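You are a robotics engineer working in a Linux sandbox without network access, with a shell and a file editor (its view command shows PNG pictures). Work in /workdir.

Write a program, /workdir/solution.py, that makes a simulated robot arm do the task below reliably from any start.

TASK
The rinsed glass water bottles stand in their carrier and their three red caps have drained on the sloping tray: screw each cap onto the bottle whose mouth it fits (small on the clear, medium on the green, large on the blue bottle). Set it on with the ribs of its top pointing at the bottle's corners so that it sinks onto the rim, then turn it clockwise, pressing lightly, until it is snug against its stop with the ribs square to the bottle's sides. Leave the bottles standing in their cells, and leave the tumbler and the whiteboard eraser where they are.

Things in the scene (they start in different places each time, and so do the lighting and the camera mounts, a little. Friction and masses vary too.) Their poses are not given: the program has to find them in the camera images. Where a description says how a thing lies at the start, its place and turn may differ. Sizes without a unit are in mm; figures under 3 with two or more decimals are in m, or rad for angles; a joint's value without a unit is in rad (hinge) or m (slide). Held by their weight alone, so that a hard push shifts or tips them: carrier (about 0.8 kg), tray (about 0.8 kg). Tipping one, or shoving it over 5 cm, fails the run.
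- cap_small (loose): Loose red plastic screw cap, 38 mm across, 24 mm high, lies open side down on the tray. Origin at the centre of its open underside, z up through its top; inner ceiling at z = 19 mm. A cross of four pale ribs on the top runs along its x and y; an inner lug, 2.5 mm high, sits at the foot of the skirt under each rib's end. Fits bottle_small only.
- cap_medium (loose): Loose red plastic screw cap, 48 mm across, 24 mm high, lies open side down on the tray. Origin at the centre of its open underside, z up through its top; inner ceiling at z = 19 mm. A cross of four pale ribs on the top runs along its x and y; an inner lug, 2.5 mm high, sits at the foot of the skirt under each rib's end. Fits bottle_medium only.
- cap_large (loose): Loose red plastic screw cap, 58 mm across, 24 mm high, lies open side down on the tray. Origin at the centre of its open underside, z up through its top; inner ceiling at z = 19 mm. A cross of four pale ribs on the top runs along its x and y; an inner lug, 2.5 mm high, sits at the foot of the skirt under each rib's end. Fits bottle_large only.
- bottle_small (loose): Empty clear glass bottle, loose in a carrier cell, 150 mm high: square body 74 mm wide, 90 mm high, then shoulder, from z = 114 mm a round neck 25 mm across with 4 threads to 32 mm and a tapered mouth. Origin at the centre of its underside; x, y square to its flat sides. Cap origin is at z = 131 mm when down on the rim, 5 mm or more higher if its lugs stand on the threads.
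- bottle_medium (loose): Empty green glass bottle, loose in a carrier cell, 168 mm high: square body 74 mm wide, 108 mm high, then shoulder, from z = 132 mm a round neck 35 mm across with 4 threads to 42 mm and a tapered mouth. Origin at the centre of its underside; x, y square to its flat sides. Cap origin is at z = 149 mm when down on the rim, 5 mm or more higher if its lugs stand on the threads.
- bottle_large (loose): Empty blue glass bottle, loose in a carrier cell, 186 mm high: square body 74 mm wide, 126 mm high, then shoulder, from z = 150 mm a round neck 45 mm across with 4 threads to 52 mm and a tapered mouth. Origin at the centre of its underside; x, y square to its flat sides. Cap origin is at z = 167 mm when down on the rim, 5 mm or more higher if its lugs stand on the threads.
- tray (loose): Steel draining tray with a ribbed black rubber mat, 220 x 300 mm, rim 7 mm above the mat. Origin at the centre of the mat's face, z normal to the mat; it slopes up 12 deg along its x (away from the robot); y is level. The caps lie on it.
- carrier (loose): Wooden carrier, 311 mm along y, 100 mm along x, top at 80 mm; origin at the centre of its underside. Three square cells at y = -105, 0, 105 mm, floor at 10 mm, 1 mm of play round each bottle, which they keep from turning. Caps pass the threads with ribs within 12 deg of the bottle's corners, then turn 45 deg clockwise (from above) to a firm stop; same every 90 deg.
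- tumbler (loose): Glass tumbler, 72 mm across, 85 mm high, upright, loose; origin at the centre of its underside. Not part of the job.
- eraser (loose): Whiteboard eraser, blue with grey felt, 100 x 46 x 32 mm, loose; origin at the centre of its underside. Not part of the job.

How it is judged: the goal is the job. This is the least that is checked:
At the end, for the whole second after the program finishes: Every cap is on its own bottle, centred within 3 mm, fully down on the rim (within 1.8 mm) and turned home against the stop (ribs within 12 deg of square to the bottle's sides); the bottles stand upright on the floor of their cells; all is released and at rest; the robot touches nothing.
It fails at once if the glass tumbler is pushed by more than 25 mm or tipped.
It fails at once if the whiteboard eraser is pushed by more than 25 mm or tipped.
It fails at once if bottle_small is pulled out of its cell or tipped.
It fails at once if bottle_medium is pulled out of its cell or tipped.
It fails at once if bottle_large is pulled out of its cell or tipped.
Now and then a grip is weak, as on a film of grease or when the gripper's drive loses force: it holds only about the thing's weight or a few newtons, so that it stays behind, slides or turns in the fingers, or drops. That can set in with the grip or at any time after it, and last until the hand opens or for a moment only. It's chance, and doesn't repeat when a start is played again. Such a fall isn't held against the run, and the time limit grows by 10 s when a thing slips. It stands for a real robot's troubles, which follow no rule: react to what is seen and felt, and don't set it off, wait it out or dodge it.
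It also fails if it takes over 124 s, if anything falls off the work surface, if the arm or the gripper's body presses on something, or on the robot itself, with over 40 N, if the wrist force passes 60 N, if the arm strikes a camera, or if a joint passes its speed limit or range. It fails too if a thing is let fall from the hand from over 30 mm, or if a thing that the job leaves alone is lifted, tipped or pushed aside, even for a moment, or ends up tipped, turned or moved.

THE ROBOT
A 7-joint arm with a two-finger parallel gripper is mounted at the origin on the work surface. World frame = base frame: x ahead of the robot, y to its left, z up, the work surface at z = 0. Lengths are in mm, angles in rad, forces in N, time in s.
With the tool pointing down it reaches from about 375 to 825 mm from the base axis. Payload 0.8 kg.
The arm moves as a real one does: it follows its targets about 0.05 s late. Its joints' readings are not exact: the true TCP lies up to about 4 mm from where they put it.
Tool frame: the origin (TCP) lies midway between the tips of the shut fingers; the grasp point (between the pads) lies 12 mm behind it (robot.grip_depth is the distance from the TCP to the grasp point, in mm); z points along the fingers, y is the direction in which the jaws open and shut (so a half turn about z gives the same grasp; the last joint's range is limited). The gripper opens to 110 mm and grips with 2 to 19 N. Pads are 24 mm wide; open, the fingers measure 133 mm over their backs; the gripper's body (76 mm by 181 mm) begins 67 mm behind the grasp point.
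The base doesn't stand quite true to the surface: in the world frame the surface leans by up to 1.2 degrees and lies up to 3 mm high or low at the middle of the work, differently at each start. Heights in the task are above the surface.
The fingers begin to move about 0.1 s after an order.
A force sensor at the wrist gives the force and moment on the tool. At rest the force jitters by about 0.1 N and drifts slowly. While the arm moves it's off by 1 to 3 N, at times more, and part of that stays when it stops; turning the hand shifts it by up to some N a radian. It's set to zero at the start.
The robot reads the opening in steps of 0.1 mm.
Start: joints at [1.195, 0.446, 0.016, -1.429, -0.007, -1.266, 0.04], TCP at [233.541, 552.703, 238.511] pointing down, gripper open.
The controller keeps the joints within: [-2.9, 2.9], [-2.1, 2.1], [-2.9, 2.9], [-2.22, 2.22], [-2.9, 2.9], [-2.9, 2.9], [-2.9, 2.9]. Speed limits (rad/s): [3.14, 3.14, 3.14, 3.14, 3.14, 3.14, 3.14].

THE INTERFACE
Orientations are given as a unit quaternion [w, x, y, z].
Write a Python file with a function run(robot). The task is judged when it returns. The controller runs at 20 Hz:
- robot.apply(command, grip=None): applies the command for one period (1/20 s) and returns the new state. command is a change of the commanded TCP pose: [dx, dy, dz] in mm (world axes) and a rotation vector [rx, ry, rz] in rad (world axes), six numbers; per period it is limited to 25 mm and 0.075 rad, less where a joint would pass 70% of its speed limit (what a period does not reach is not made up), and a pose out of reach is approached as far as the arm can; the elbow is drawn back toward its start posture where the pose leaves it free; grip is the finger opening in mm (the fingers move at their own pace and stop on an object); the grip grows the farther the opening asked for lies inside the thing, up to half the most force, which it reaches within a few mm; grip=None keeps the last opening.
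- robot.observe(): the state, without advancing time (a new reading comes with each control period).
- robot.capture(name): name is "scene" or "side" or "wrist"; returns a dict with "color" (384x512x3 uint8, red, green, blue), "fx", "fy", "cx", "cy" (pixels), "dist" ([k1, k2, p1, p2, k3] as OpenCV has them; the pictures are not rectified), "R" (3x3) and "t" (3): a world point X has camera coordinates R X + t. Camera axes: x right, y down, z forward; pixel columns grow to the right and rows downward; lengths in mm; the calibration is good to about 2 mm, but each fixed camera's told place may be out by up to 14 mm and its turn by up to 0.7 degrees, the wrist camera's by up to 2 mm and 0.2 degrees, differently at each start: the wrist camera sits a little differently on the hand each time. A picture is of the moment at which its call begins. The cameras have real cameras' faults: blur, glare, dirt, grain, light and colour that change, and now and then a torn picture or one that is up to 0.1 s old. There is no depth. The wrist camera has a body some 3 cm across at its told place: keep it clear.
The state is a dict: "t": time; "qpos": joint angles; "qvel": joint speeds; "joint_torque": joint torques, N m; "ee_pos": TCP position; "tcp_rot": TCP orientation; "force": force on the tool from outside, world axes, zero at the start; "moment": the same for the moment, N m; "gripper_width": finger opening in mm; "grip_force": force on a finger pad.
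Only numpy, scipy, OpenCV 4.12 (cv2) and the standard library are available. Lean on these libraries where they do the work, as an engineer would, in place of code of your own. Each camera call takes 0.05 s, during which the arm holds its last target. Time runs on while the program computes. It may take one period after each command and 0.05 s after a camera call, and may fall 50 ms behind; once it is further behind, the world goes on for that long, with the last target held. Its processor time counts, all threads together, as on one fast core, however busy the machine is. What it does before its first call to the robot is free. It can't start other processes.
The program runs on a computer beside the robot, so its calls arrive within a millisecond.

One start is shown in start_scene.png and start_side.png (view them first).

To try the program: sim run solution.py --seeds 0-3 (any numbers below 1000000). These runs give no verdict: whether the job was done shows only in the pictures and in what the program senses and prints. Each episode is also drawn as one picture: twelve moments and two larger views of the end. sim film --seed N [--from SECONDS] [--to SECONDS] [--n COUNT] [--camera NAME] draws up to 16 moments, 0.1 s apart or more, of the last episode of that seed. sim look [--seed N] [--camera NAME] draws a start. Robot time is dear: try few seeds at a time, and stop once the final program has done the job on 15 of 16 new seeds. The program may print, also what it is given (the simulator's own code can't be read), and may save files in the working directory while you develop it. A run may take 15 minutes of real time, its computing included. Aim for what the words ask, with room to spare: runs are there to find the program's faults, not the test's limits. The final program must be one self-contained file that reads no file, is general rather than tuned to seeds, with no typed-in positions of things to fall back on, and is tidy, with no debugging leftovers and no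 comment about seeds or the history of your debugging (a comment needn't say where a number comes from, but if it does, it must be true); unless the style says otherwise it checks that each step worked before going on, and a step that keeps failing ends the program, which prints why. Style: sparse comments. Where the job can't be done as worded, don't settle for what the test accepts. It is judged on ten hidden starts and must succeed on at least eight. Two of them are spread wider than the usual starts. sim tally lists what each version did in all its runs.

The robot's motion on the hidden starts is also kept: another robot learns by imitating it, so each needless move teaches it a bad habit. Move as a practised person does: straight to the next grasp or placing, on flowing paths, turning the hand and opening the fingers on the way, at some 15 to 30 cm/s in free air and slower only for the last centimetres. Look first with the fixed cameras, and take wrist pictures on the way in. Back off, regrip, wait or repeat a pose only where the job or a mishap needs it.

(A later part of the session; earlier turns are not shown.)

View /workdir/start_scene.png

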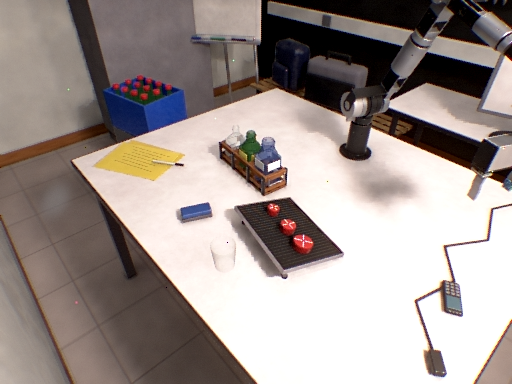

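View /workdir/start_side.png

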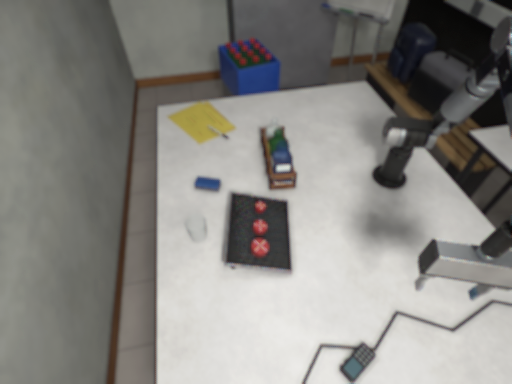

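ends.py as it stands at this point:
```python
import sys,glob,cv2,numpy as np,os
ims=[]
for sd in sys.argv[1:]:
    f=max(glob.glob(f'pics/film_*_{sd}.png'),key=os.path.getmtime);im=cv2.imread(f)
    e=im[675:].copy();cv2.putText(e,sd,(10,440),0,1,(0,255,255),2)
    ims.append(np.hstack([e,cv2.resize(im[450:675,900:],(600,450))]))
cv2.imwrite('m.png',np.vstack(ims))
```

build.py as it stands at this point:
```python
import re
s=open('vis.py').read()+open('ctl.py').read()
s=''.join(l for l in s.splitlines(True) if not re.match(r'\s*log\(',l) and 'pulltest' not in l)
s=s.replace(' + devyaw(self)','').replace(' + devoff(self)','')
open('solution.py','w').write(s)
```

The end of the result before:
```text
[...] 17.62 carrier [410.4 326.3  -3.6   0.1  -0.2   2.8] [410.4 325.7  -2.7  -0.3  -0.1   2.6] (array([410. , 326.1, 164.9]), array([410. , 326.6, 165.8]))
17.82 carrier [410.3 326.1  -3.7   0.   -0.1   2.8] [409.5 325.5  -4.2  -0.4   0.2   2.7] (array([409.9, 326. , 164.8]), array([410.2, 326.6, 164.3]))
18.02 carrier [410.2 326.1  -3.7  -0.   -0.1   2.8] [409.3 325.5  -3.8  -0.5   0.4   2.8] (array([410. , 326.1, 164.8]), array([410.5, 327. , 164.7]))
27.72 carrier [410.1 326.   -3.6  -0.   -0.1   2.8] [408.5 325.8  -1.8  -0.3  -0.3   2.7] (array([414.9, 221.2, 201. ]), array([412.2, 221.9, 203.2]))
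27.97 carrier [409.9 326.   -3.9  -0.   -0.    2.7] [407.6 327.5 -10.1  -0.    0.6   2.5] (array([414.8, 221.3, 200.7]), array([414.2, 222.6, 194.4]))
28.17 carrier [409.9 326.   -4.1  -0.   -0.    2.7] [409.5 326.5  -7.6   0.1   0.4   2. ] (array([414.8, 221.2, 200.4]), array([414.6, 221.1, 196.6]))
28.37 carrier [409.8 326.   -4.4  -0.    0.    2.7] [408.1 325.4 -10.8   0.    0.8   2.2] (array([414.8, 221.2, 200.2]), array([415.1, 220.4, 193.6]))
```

```bash
cd /workdir && python3 - <<'P'
import re,numpy as np
for sd in list(range(17,26))+[101]:
    out=[];cur=[]
    for l in open(f'd/s{sd}.txt'):
        if ' give ' in l:
            v=[float(x) for x in re.findall(r'-?\d+\.?\d*',l)]
            cur.append(v)
        elif ' bears ' in l and cur:
            a=np.array(cur);pre=a[(a[:,4]>a[-1,4]+9),10]
            out.append('%.1f(max %.1f)'%(np.median(pre) if len(pre) else 9,a[:,10].max()));cur=[]
        elif ' home ' in l: cur=[]
    print(sd,*out)
P
grep -h " pull " d/*.txt | head -12; awk '$1>18 && $1<21.7' d/s101.txt | cut -c1-150
```

```text
17 -0.3(max 9.2) -0.4(max 7.4) -0.3(max 9.1)
18 0.3(max 7.7) 0.4(max 4.9) 0.2(max 1.9) 9.0(max 7.7)
19 -0.3(max 9.0) 0.5(max 3.5) -0.2(max 3.0)
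20 0.3(max 6.3) 0.2(max 5.6) 0.1(max 3.8)
21 0.2(max 8.7) 0.4(max 1.9) 9.0(max 2.7) 0.3(max 3.0)
22 -0.3(max 6.6) -0.4(max 4.8) -0.0(max 5.4)
23 0.0(max 8.2) -0.5(max 7.1) -0.2(max 7.5)
24 0.1(max 10.4) -0.4(max 9.0) 0.4(max 3.8)
25 -0.0(max 7.3) 0.5(max 8.2) -0.0(max 3.8)
101 -0.1(max 5.7) 0.2(max 2.2) -0.6(max 4.0)
9.22 pull [ 0.3 -1.5  1.1 -6.   3.6 -6.   5.7 -5.9]
19.32 pull [ 0.1 -1.1  1.  -6.3  3.3 -5.9  5.1 -6. ]
30.77 pull [ 0.4 -4.6  1.5 -7.4  4.2 -7.7  5.9 -7.5]
22.41 pull [ 0.3 -2.3  0.6 -3.4  2.  -6.8  4.  -7.1]
33.41 pull [ 0.1  3.5  0.9 -1.9  2.7 -4.1  4.7 -4.4]
45.01 pull [ 0.6 -2.1  1.7 -4.8  4.1 -4.8  5.9 -4.4]
11.75 pull [ 0.   2.1  0.4 -2.2  2.2 -4.6  3.8 -4.8]
21.05 pull [ 0.3 -6.3  0.9 -7.5  2.7 -7.6  4.8 -8. ]
33.60 pull [ 0.1 -3.8  0.3 -6.1  2.5 -6.9  4.7 -6.7]
18.02 carrier [410.2 326.1  -3.7  -0.   -0.1   2.8] [409.3 325.5  -3.8  -0.5   0.4   2.8] (array([410. , 326.1, 164.8]), array([410.5, 327. , 164.7]))
18.07 give 49.63 [-0.4  3.  29.3] [ 0.2 -3.1 -2.7] [0. 0.] -0.12 -5 9.50
18.12 give 49.63 [-0.2  3.3 28.4] [ 0.  -3.4 -3.3] [0.1 0.1] -0.49 -25 9.50
18.17 give 49.63 [-0.2  3.3 26.9] [ 0.1 -3.4 -3.4] [ 0.1 -0. ] 0.02 5 9.50
18.22 give 49.63 [-0.3  3.2 25.3] [ 0.2 -3.3 -3.2] [0. 0.] -0.02 -9 9.50
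18.27 give 49.63 [-0.4  3.1 23.6] [ 0.3 -3.2 -3. ] [0. 0.] 0.27 -2 9.50
18.32 give 49.63 [-0.5  3.1 21.9] [ 0.4 -3.1 -2.9] [0.1 0. ] 0.53 -9 9.50
18.37 give 49.63 [-0.5  3.1 20.4] [ 0.4 -3.1 -2.8] [ 0. -0.] 0.41 6 9.50
18.42 give 49.63 [-0.5  3.1 18.8] [ 0.4 -3.1 -2.8] [ 0.1 -0. ] 0.31 -2 9.50
18.47 give 49.63 [-0.5  3.  17.3] [ 0.4 -3.1 -2.8] [-0.  0.] 0.37 -12 9.50
18.52 give 49.63 [-0.6  3.  15.8] [ 0.4 -3.1 -2.7] [-0. -0.] 0.24 2 9.50
18.57 give 49.63 [-0.6  3.  14.3] [ 0.4 -3.1 -2.7] [0. 0.] 0.17 -5 9.50
18.62 give 49.63 [-0.6  3.  12.8] [ 0.4 -3.1 -2.7] [0.1 0.1] 0.11 1 9.50
18.67 give 49.63 [-0.6  3.  11.3] [ 0.5 -3.  -2.7] [-0.3 -0.3] 0.38 -3 9.50
18.72 give 49.63 [-0.7  2.8  9.8] [ 0.5 -2.9 -2.5] [-0.3 -0.7] 0.84 -1 9.50
18.77 give 49.61 [-0.7  2.6  8.5] [ 0.4 -2.9 -2. ] [-0.4 -0.7] 0.14 -3 9.50
18.82 give 49.61 [-0.9  2.3  7.5] [ 0.5 -3.  -1.7] [-0.3 -0.3] 0.41 -5 9.50
18.87 give 49.62 [-1.   2.2  6.9] [ 0.5 -2.9 -1.9] [-0.2 -0.3] 0.21 2 9.50
18.92 give 49.62 [-1.   2.2  6.2] [ 0.5 -3.  -2.1] [-0.2 -0.3] 0.12 15 9.50
18.97 give 49.63 [-1.   2.2  5.5] [ 0.4 -3.1 -2.1] [-0.2 -0.3] -0.00 -2 9.50
19.02 give 49.63 [-1.   2.2  4.9] [ 0.3 -3.2 -2.2] [-0.1 -0.2] 1.68 -1 9.50
19.07 give 49.63 [-0.8  2.3  4.6] [ 0.1 -3.3 -2. ] [-0.1 -0.3] 2.25 1 9.50
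19.12 give 49.63 [-0.8  2.3  4.6] [ 0.1 -3.4 -2. ] [-0.1 -0.2] 2.18 -1 9.50
19.17 give 49.63 [-0.8  2.3  4.6] [ 0.1 -3.4 -2. ] [-0.1 -0.3] 2.12 -1 9.50
19.17 bears 0 [-0.8  2.3  4.6]
19.22 give 49.61 [-0.9  2.3  4.6] [ 0.1 -3.5 -2.1] [-0.1 -0.2] 2.30 11 9.50
19.27 give 49.08 [-1.   2.1  4.4] [ 0.2 -3.3 -2. ] [ 0.4 -0.6] 1.01 1 9.50
19.32 give 48.06 [-1.1  1.6  3.9] [ 0.5 -3.  -1.6] [ 0.3 -0.6] -0.10 -11 9.50
19.37 give 47.15 [-1.2  1.3  3.4] [ 0.6 -2.8 -1.6] [ 0.  -0.1] -0.29 -5 9.50
19.42 give 46.89 [-1.1  1.3  2.9] [ 0.5 -2.8 -1.6] [ 0.1 -0. ] 0.24 -11 9.50
19.47 give 46.81 [-1.   1.4  2.5] [ 0.4 -2.9 -1.7] [ 0.  -0.4] 0.55 -4 9.50
19.52 give 46.74 [-1.1  1.4  1.9] [ 0.5 -3.  -1.6] [ 0.  -0.4] 0.24 -7 9.50
19.57 give 46.68 [-1.2  1.4  1.4] [ 0.6 -3.  -1.6] [-0.  -0.2] 0.22 1 9.50
19.62 give 46.61 [-1.2  1.3  0.9] [ 0.6 -3.  -1.6] [ 0.  -0.2] -0.07 0 9.50
19.67 give 46.55 [-1.2  1.3  0.5] [ 0.6 -3.  -1.7] [-0.  -0.2] 0.19 -11 9.50
19.72 give 46.49 [-1.1  1.3  0.1] [ 0.6 -3.1 -1.7] [-0.  -0.2] -0.06 2 9.50
19.77 give 46.43 [-1.1  1.3 -0.4] [ 0.5 -3.1 -1.8] [ 0.1 -0.2] 0.24 -2 9.50
19.82 give 46.37 [-1.1  1.3 -0.9] [ 0.5 -3.1 -1.8] [ 0.  -0.2] -0.18 1 9.50
19.87 give 46.31 [-1.1  1.2 -1.4] [ 0.5 -3.1 -1.8] [ 0.1 -0.1] 0.18 8 9.50
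19.92 give 46.25 [-1.   1.2 -1.8] [ 0.5 -3.1 -1.9] [ 0.  -0.2] -0.03 -12 9.50
19.97 give 46.19 [-1.   1.2 -2.3] [ 0.5 -3.1 -1.9] [ 0.  -0.2] 0.10 -3 9.50
20.02 give 46.13 [-1.   1.2 -2.6] [ 0.4 -3.1 -2.1] [-0.8 -0.6] 4.60 -11 9.50
20.07 give 45.94 [-0.9  1.2 -2.6] [ 0.2 -3.3 -0.5] [ 0.1 -0.2] 3.25 1 9.50
20.12 give 45.34 [-1.1  1.1 -2.5] [ 0.4 -3.2 -0.5] [0.4 0.2] 3.05 -14 9.50
20.17 give 44.29 [-1.5  0.8 -2.5] [ 0.9 -2.9 -0.5] [0.2 0. ] 1.34 15 9.50
20.22 give 42.80 [-1.8  0.5 -2.5] [ 1.1 -2.6 -0.6] [0.7 0. ] 1.19 0 9.50
20.27 give 40.86 [-2.   0.2 -2.6] [ 1.5 -2.3 -0.7] [1. 1.] 5.26 -1 9.50
20.32 give 38.53 [-2.1  0.2 -2.6] [ 1.9 -2.  -0.5] [0.9 0.9] 5.30 15 9.50
20.37 give 36.00 [-2.   0.2 -2.6] [ 2.  -1.9 -0.3] [0.8 0.8] 4.42 6 9.50
20.42 give 33.43 [-2.   0.3 -2.6] [ 2.2 -1.7 -0.2] [0.6 0.8] 4.00 9 9.50
20.47 give 30.85 [-2.   0.3 -2.6] [ 2.3 -1.6 -0.1] [0.4 0.5] 3.35 14 9.50
20.52 give 28.27 [-2.   0.4 -2.6] [ 2.4 -1.5 -0.1] [0.1 0.3] 3.31 -7 9.50
20.57 give 25.68 [-2.   0.4 -2.6] [ 2.4 -1.5 -0.1] [-0.   0.3] 2.98 4 9.50
20.62 give 23.11 [-2.1  0.5 -2.6] [ 2.4 -1.5 -0.1] [-0.1  0.4] 4.47 -1 9.50
20.67 give 20.53 [-2.1  0.5 -2.6] [ 2.5 -1.5  0.1] [-0.   0.5] 3.82 3 9.50
20.72 give 17.96 [-2.2  0.6 -2.6] [ 2.5 -1.5  0.1] [0.2 0.6] 3.56 0 9.50
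20.77 give 15.38 [-2.2  0.7 -2.6] [ 2.6 -1.5  0.2] [0.4 0.6] 2.64 10 9.50
20.82 give 12.80 [-2.1  0.8 -2.6] [ 2.6 -1.5  0.1] [0.2 0.5] 2.76 0 9.50
20.87 give 10.22 [-2.1  0.8 -2.5] [ 2.6 -1.4  0.1] [0.2 0.5] 3.07 -8 9.50
20.92 give 7.74 [-2.1  0.9 -2.5] [ 2.6 -1.4  0.2] [0.  0.4] 4.04 2 9.50
20.97 give 5.58 [-2.   0.9 -2.5] [ 2.6 -1.3  0.2] [-0.1  0.4] 3.56 -8 9.50
21.02 give 3.81 [-2.1  0.9 -2.5] [ 2.6 -1.2  0.3] [-0.1  0.3] 3.17 11 9.50
21.07 give 2.38 [-2.1  0.9 -2.5] [ 2.6 -1.2  0.3] [-0.   0.3] 2.75 5 9.50
21.12 give 1.23 [-2.1  1.  -2.5] [ 2.6 -1.2  0.3] [-0.   0.3] 3.08 13 9.50
21.17 give 0.30 [-2.1  1.  -2.5] [ 2.6 -1.2  0.3] [0.1 0.4] 2.87 -5 9.50
21.22 give -0.47 [-2.1  1.1 -2.5] [ 2.6 -1.2  0.3] [0.2 0.3] 1.59 22 9.50
21.27 give -1.18 [-1.9  1.3 -2.5] [ 2.5 -1.4  0.2] [0.3 0.2] 1.00 18 9.50
21.32 give -1.87 [-1.7  1.4 -2.5] [ 2.3 -1.5  0. ] [ 0.  -0.1] 1.23 8 9.50
21.37 give -2.57 [-1.5  1.5 -2.5] [ 2.1 -1.6 -0.1] [-0.2 -0.3] 1.64 19 9.50
21.42 give -3.27 [-1.3  1.7 -2.4] [ 1.8 -1.8 -0.2] [-0.2 -0.2] -0.09 18 9.50
21.47 give -3.93 [-1.2  1.7 -2.4] [ 1.7 -1.9 -0.3] [-0.7 -0.7] 0.31 64 9.50
21.52 give -4.59 [-1.1  1.7 -2.4] [ 1.5 -2.  -0.5] [-0.7 -1.2] 1.19 109 9.50
21.57 give -5.25 [-1.2  1.6 -2.4] [ 1.4 -2.2 -0.7] [-1.5 -1.5] 0.86 167 9.50
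21.62 home 0 True -5.25 [-1.2  1.6 -2.4] [ -1.4   0.2 -17.1]
```

```bash
cd /workdir && sim run solution.py --seeds 104-107 && python3 ends.py 104 105 106 107
```

View /workdir/m.png

```text
seed 104: ran (32.4 s)
  peaks (forces smoothed over 0.04 s; joint_speed as a share of its limit): {'wrist_N': 7.34, 'joint_speed': 0.39}
  printed:
    All three caps are screwed home.
seed 105: ran (32.82 s, 0.12 s of it while the program computed)
  peaks (forces smoothed over 0.04 s; joint_speed as a share of its limit): {'wrist_N': 6.95, 'joint_speed': 0.41}
  printed:
    10.8 s, small cap: the cap did not come to its stop
    All three caps are screwed home.
seed 106: ran (31.42 s, 0.12 s of it while the program computed)
  peaks (forces smoothed over 0.04 s; joint_speed as a share of its limit): {'wrist_N': 9.27, 'joint_speed': 0.6}
  printed:
    All three caps are screwed home.
seed 107: ran (30.42 s, 0.07 s of it while the program computed)
  peaks (forces smoothed over 0.04 s; joint_speed as a share of its limit): {'wrist_N': 6.8, 'joint_speed': 0.31}
  printed:
    All three caps are screwed home.
seed 104 drawn, picture: /workdir/pics/film_67_104.png
seed 105 drawn, picture: /workdir/pics/film_67_105.png
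seed 106 drawn, picture: /workdir/pics/film_67_106.png
seed 107 drawn, picture: /workdir/pics/film_67_107.png
4 run
```

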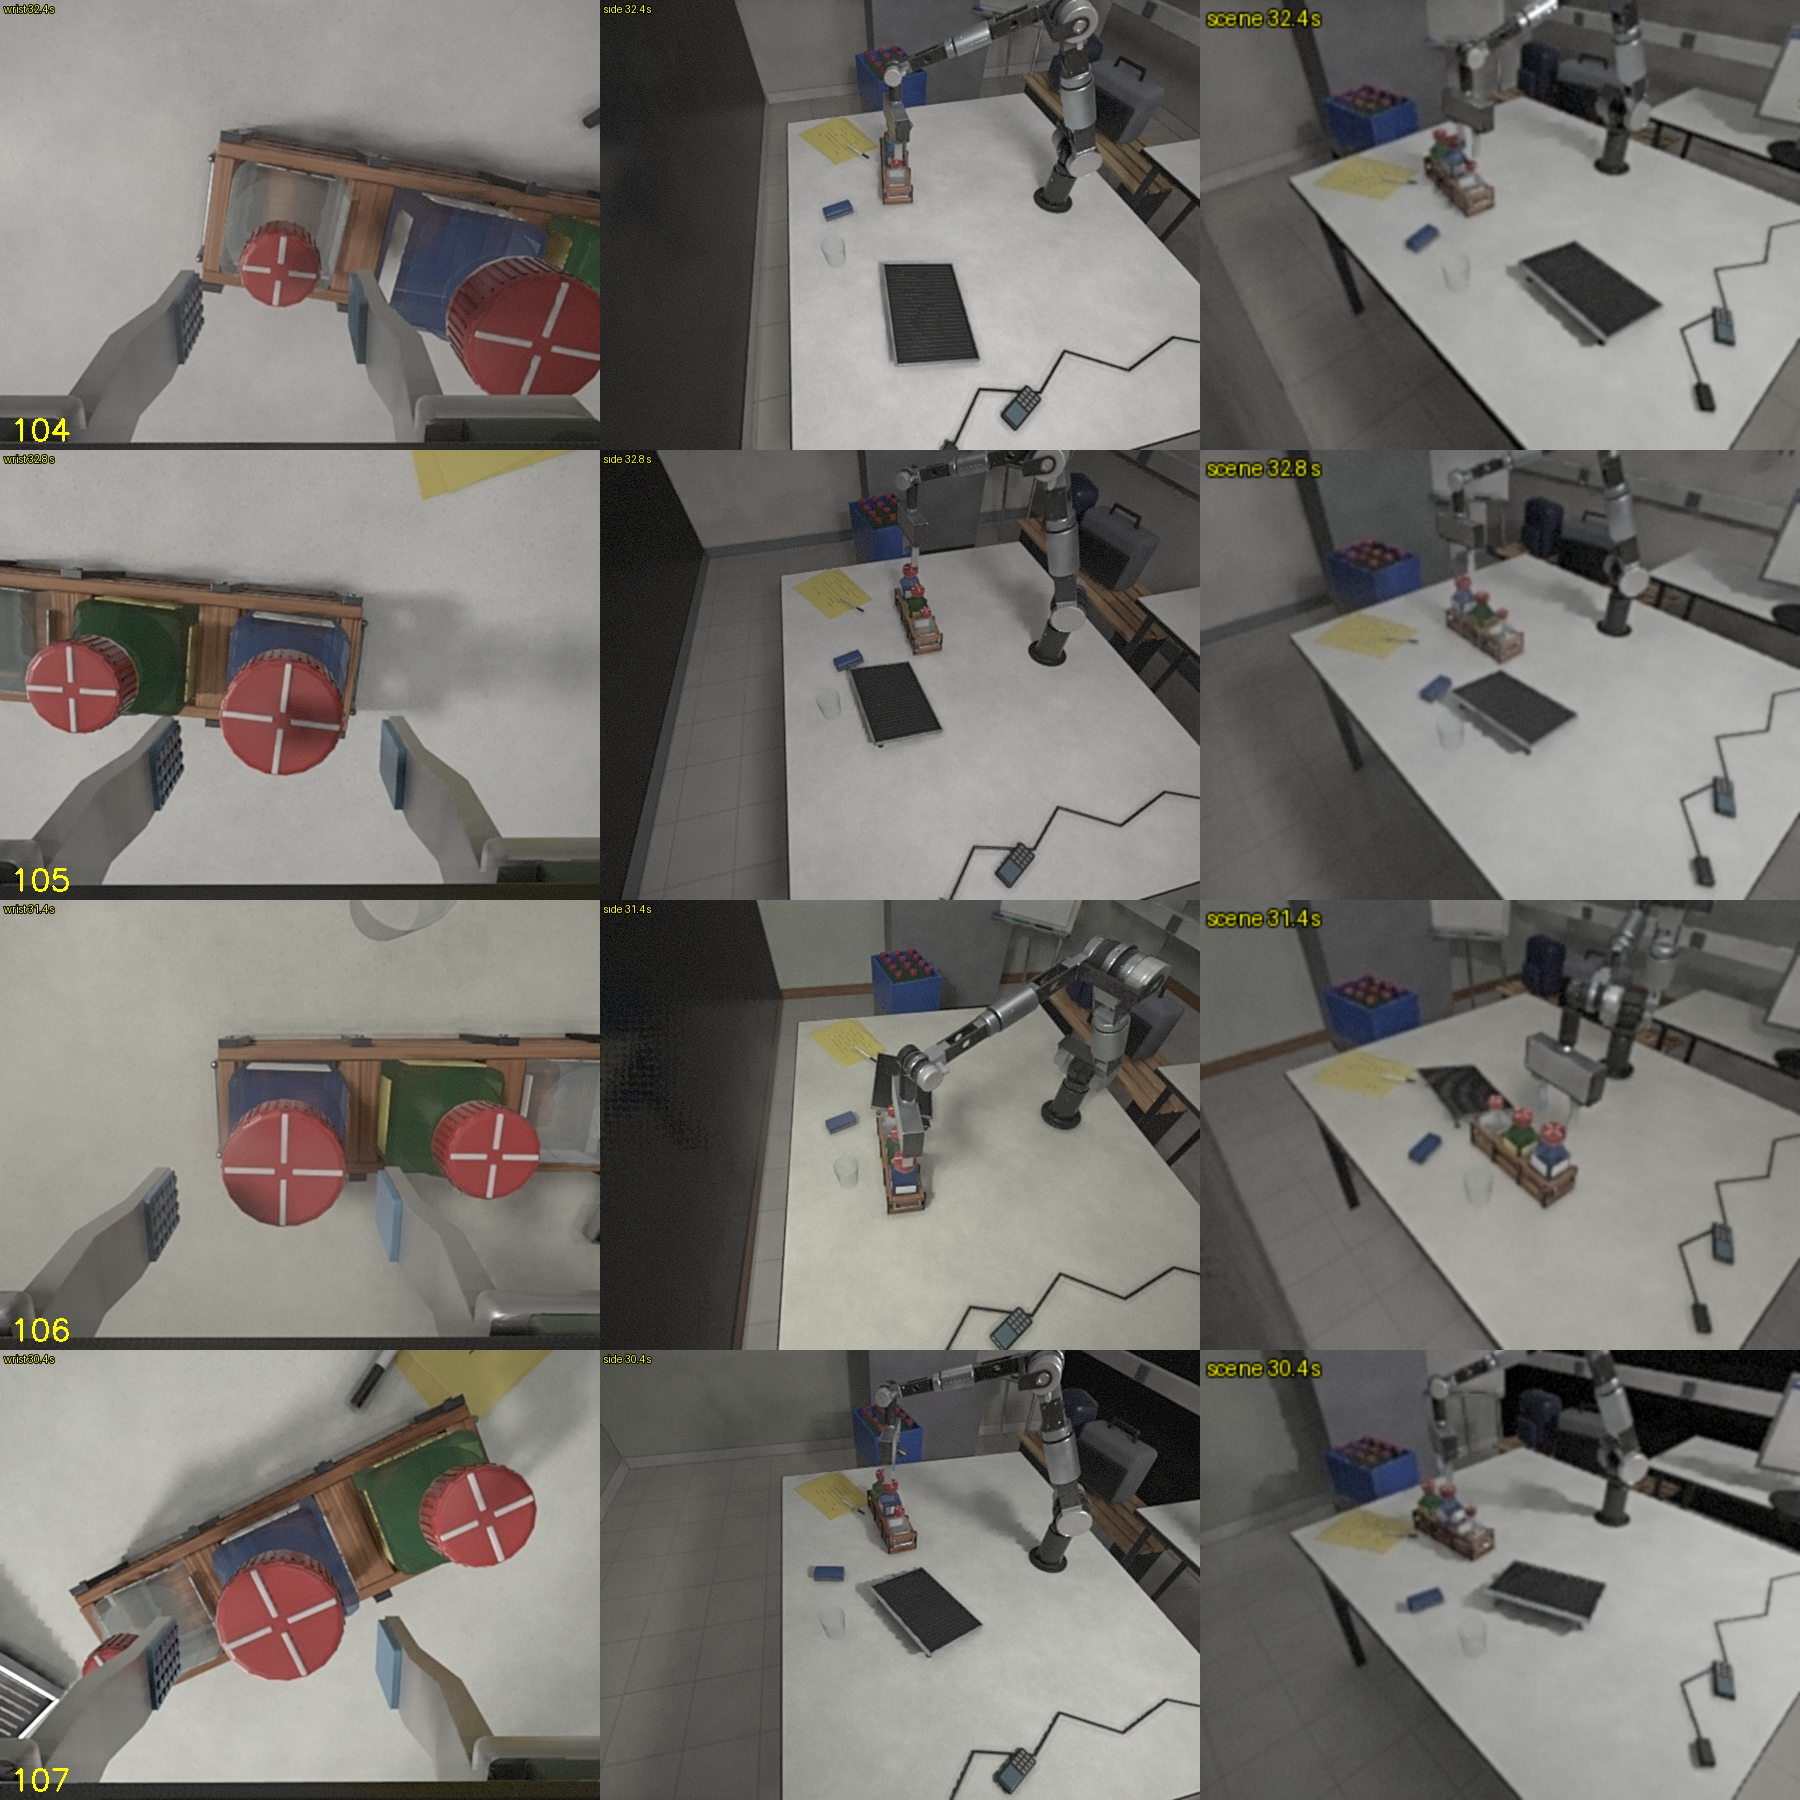

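```bash
cd /workdir && sim run solution.py --seeds 108-111 && python3 ends.py 108 109 110 111
```

View /workdir/m.png

```text
seed 108: ran (28.75 s, 0.05 s of it while the program computed)
  peaks (forces smoothed over 0.04 s; joint_speed as a share of its limit): {'wrist_N': 6.28, 'joint_speed': 0.41}
  printed:
    All three caps are screwed home.
seed 109: ran (31.11 s, 0.11 s of it while the program computed)
  peaks (forces smoothed over 0.04 s; joint_speed as a share of its limit): {'wrist_N': 6.83, 'joint_speed': 0.45}
  printed:
    All three caps are screwed home.
seed 110: ran (33.3 s)
  peaks (forces smoothed over 0.04 s; joint_speed as a share of its limit): {'wrist_N': 7.08, 'joint_speed': 0.59}
  printed:
    4.4 s, small cap: the grip went weak
    All three caps are screwed home.
seed 111: ran (29.42 s, 0.07 s of it while the program computed)
  peaks (forces smoothed over 0.04 s; joint_speed as a share of its limit): {'wrist_N': 6.77, 'joint_speed': 0.31}
  printed:
    All three caps are screwed home.
seed 108 drawn, picture: /workdir/pics/film_71_108.png
seed 109 drawn, picture: /workdir/pics/film_71_109.png
seed 110 drawn, picture: /workdir/pics/film_71_110.png
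seed 111 drawn, picture: /workdir/pics/film_71_111.png
4 run
```

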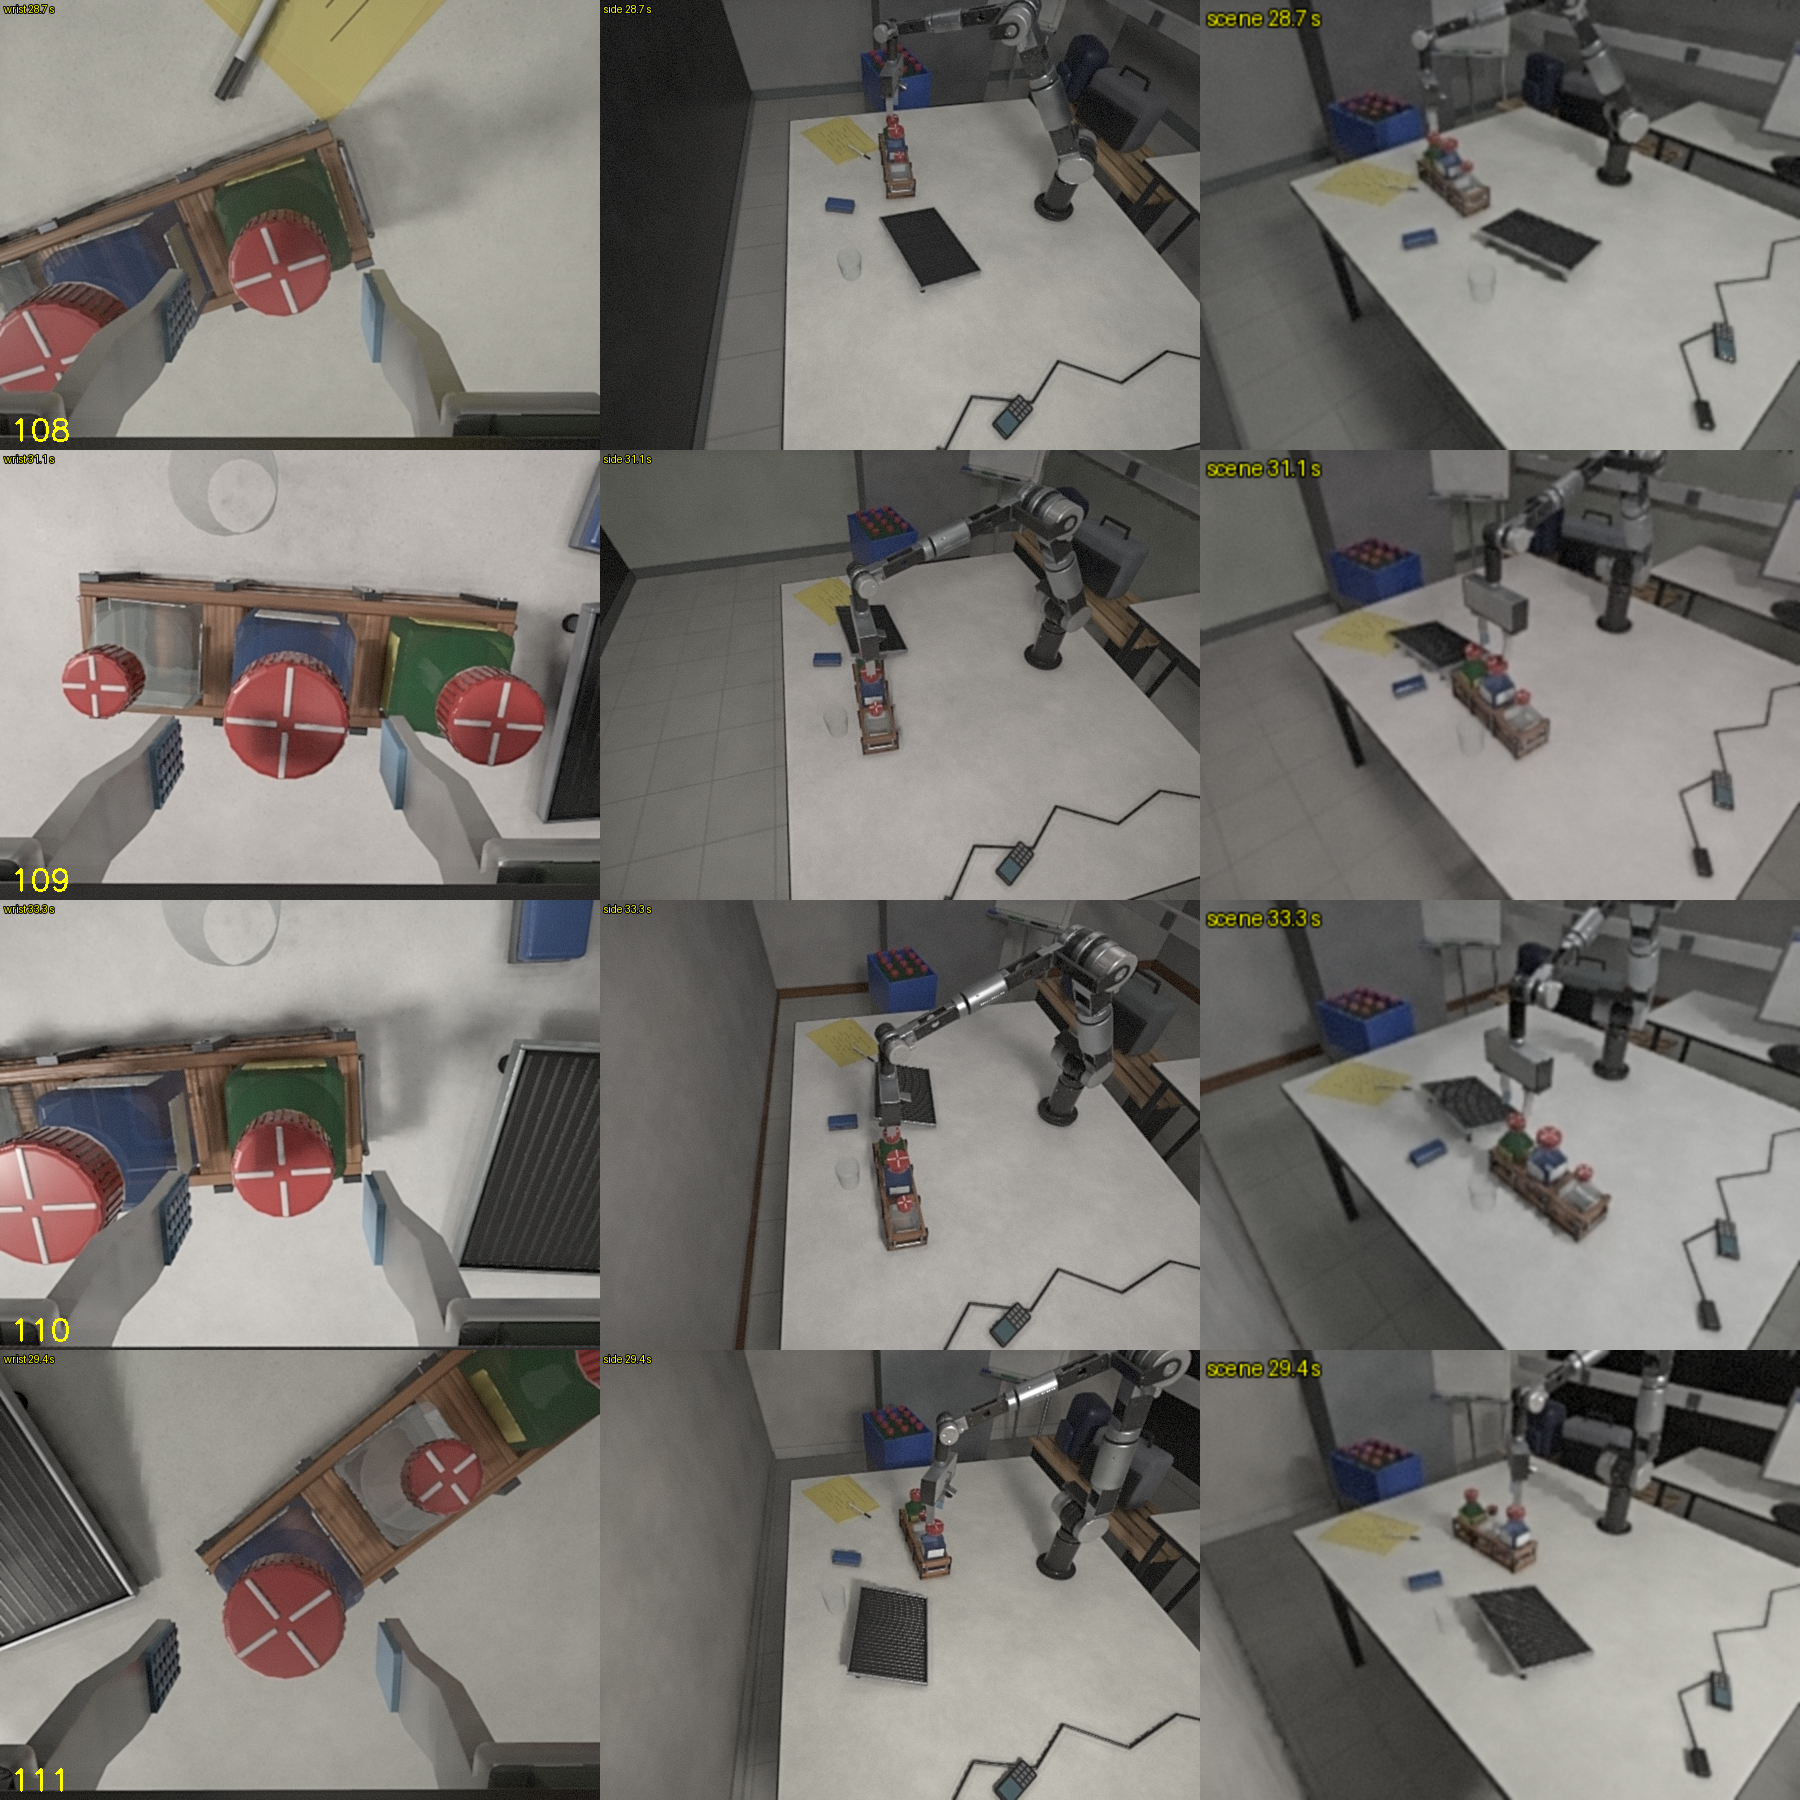

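```bash
cd /workdir && sim run solution.py --seeds 112-115 && python3 ends.py 112 113 114 115
```

View /workdir/m.png

```text
seed 112: ran (29.27 s, 0.07 s of it while the program computed)
  peaks (forces smoothed over 0.04 s; joint_speed as a share of its limit): {'wrist_N': 8.26, 'joint_speed': 0.5}
  printed:
    All three caps are screwed home.
seed 113: ran (31.07 s, 0.07 s of it while the program computed)
  peaks (forces smoothed over 0.04 s; joint_speed as a share of its limit): {'wrist_N': 7.34, 'joint_speed': 0.44}
  printed:
    All three caps are screwed home.
seed 114: ran (37.41 s, 0.06 s of it while the program computed)
  peaks (forces smoothed over 0.04 s; joint_speed as a share of its limit): {'wrist_N': 7.59, 'joint_speed': 0.6}
  printed:
    14.8 s, small cap: the grip went weak
    All three caps are screwed home.
seed 115: ran (35.01 s, 0.06 s of it while the program computed)
  peaks (forces smoothed over 0.04 s; joint_speed as a share of its limit): {'wrist_N': 7.13, 'joint_speed': 0.58}
  printed:
    31.6 s, small cap: the cap did not come to its stop
    All three caps are screwed home.
seed 112 drawn, picture: /workdir/pics/film_75_112.png
seed 113 drawn, picture: /workdir/pics/film_75_113.png
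seed 114 drawn, picture: /workdir/pics/film_75_114.png
seed 115 drawn, picture: /workdir/pics/film_75_115.png
4 run
```

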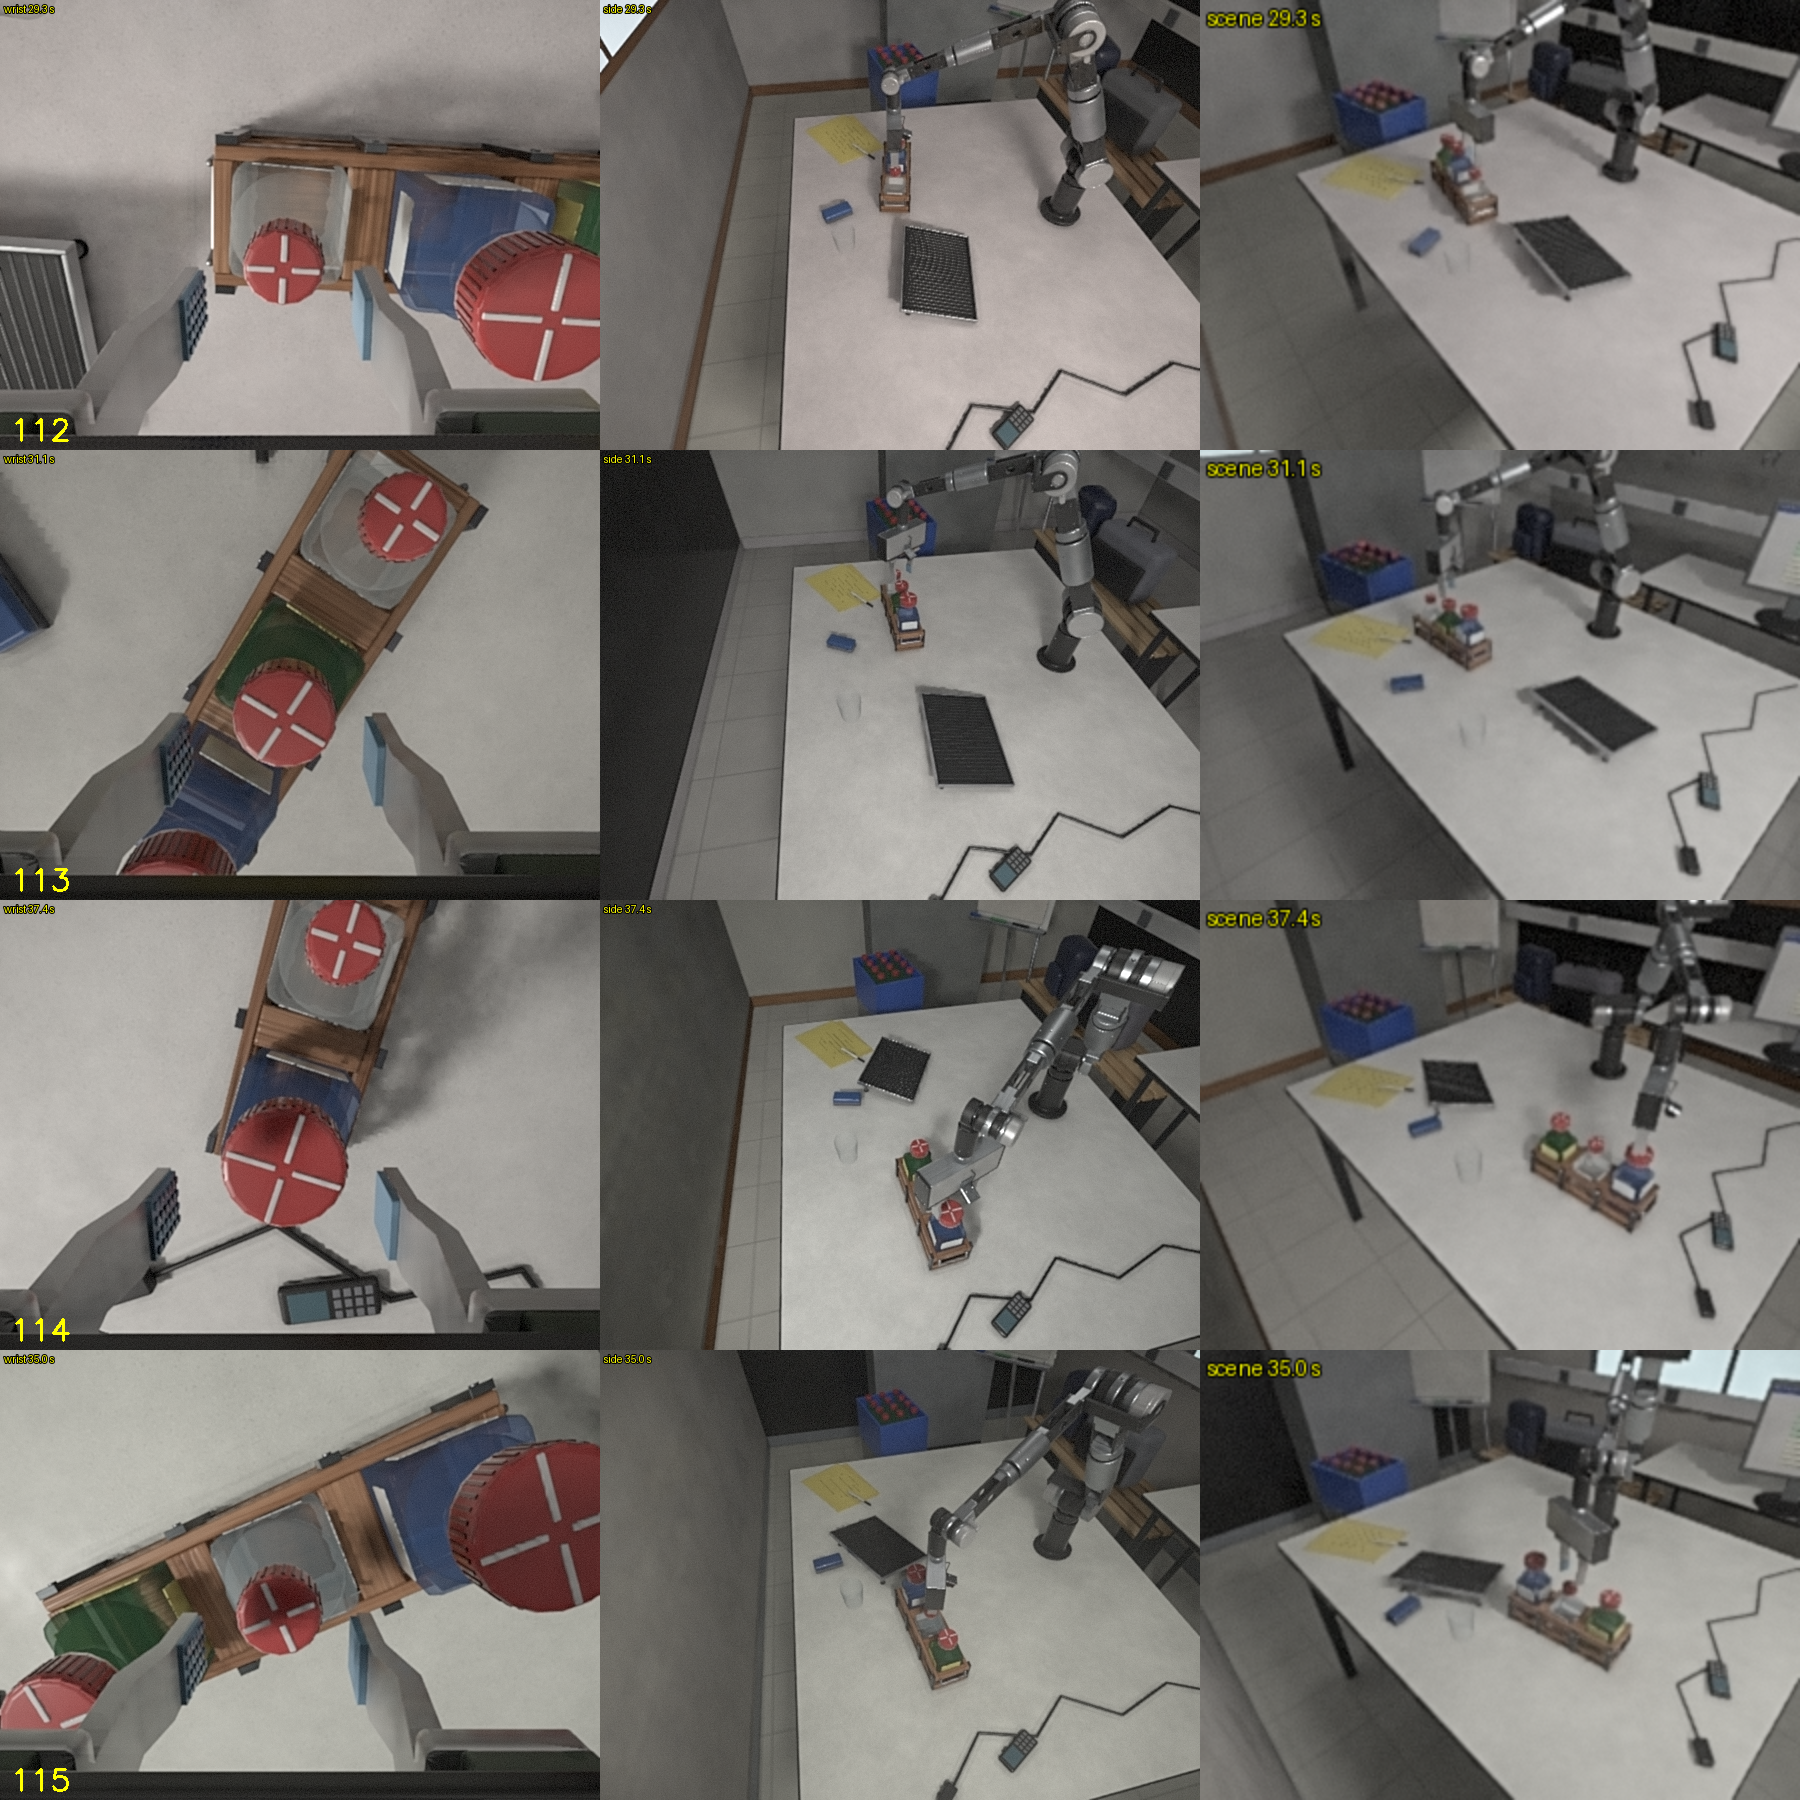

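```bash
cd /workdir && sim tally; cp solution.py /tmp/a.py; python3 build.py; cmp solution.py /tmp/a.py && wc -l solution.py; grep -n "^import\|^from\|open(\|print(" solution.py
```

```text
versions 1-6: 25 runs
version 7, dev.py: 2 runs, on seeds 6-7; peak wrist force 8 N, highest fall 1 mm, largest shift of a thing to be left alone 0 mm
version 8, dev.py: 4 runs, on seeds 9-12; peak wrist force 10 N, highest fall 172 mm, largest shift of a thing to be left alone 0 mm
version 9, dev.py: 4 runs, on seeds 9-12; peak wrist force 11 N, highest fall 141 mm, largest shift of a thing to be left alone 0 mm
version 10, dev.py: 4 runs, on seeds 11-14; peak wrist force 14 N, highest fall 158 mm, largest shift of a thing to be left alone 0 mm
version 11, dev.py: 4 runs, on seeds 12,14-16; peak wrist force 7 N, highest fall 157 mm, largest shift of a thing to be left alone 0 mm
version 12, dev.py: 2 runs, on seeds 15-16; peak wrist force 60 N, highest fall 65 mm, largest shift of a thing to be left alone 3 mm
version 13, dev.py: 1 runs, on seeds 16; peak wrist force 7 N, highest fall 148 mm, largest shift of a thing to be left alone 0 mm
version 14, dev.py: 4 runs, on seeds 17-20; peak wrist force 8 N, highest fall 0 mm, largest shift of a thing to be left alone 0 mm
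version 15, dev.py: 4 runs, on seeds 21-24; peak wrist force 8 N, highest fall 0 mm, largest shift of a thing to be left alone 0 mm
version 16, dev.py: 4 runs, on seeds 21,23-25; peak wrist force 9 N, highest fall 0 mm, largest shift of a thing to be left alone 0 mm
version 17, solution.py as it stands: 16 runs, on seeds 100-115; peak wrist force 9 N, highest fall 0 mm, largest shift of a thing to be left alone 0 mm
version 18, dev.py: 1 runs, on seeds 101; peak wrist force 7 N, highest fall 0 mm, largest shift of a thing to be left alone 0 mm
1322 solution.py
2:from itertools import permutations
4:import cv2
5:import numpy as np
6:from scipy.interpolate import make_interp_spline
7:from scipy.ndimage import map_coordinates
8:from scipy.spatial.transform import Rotation
1305:                print(f"{self.arm.time:.1f} s, {trouble}")
1315:        print("All three caps are screwed home.")
1322:        print("Stopped:", failure)
```

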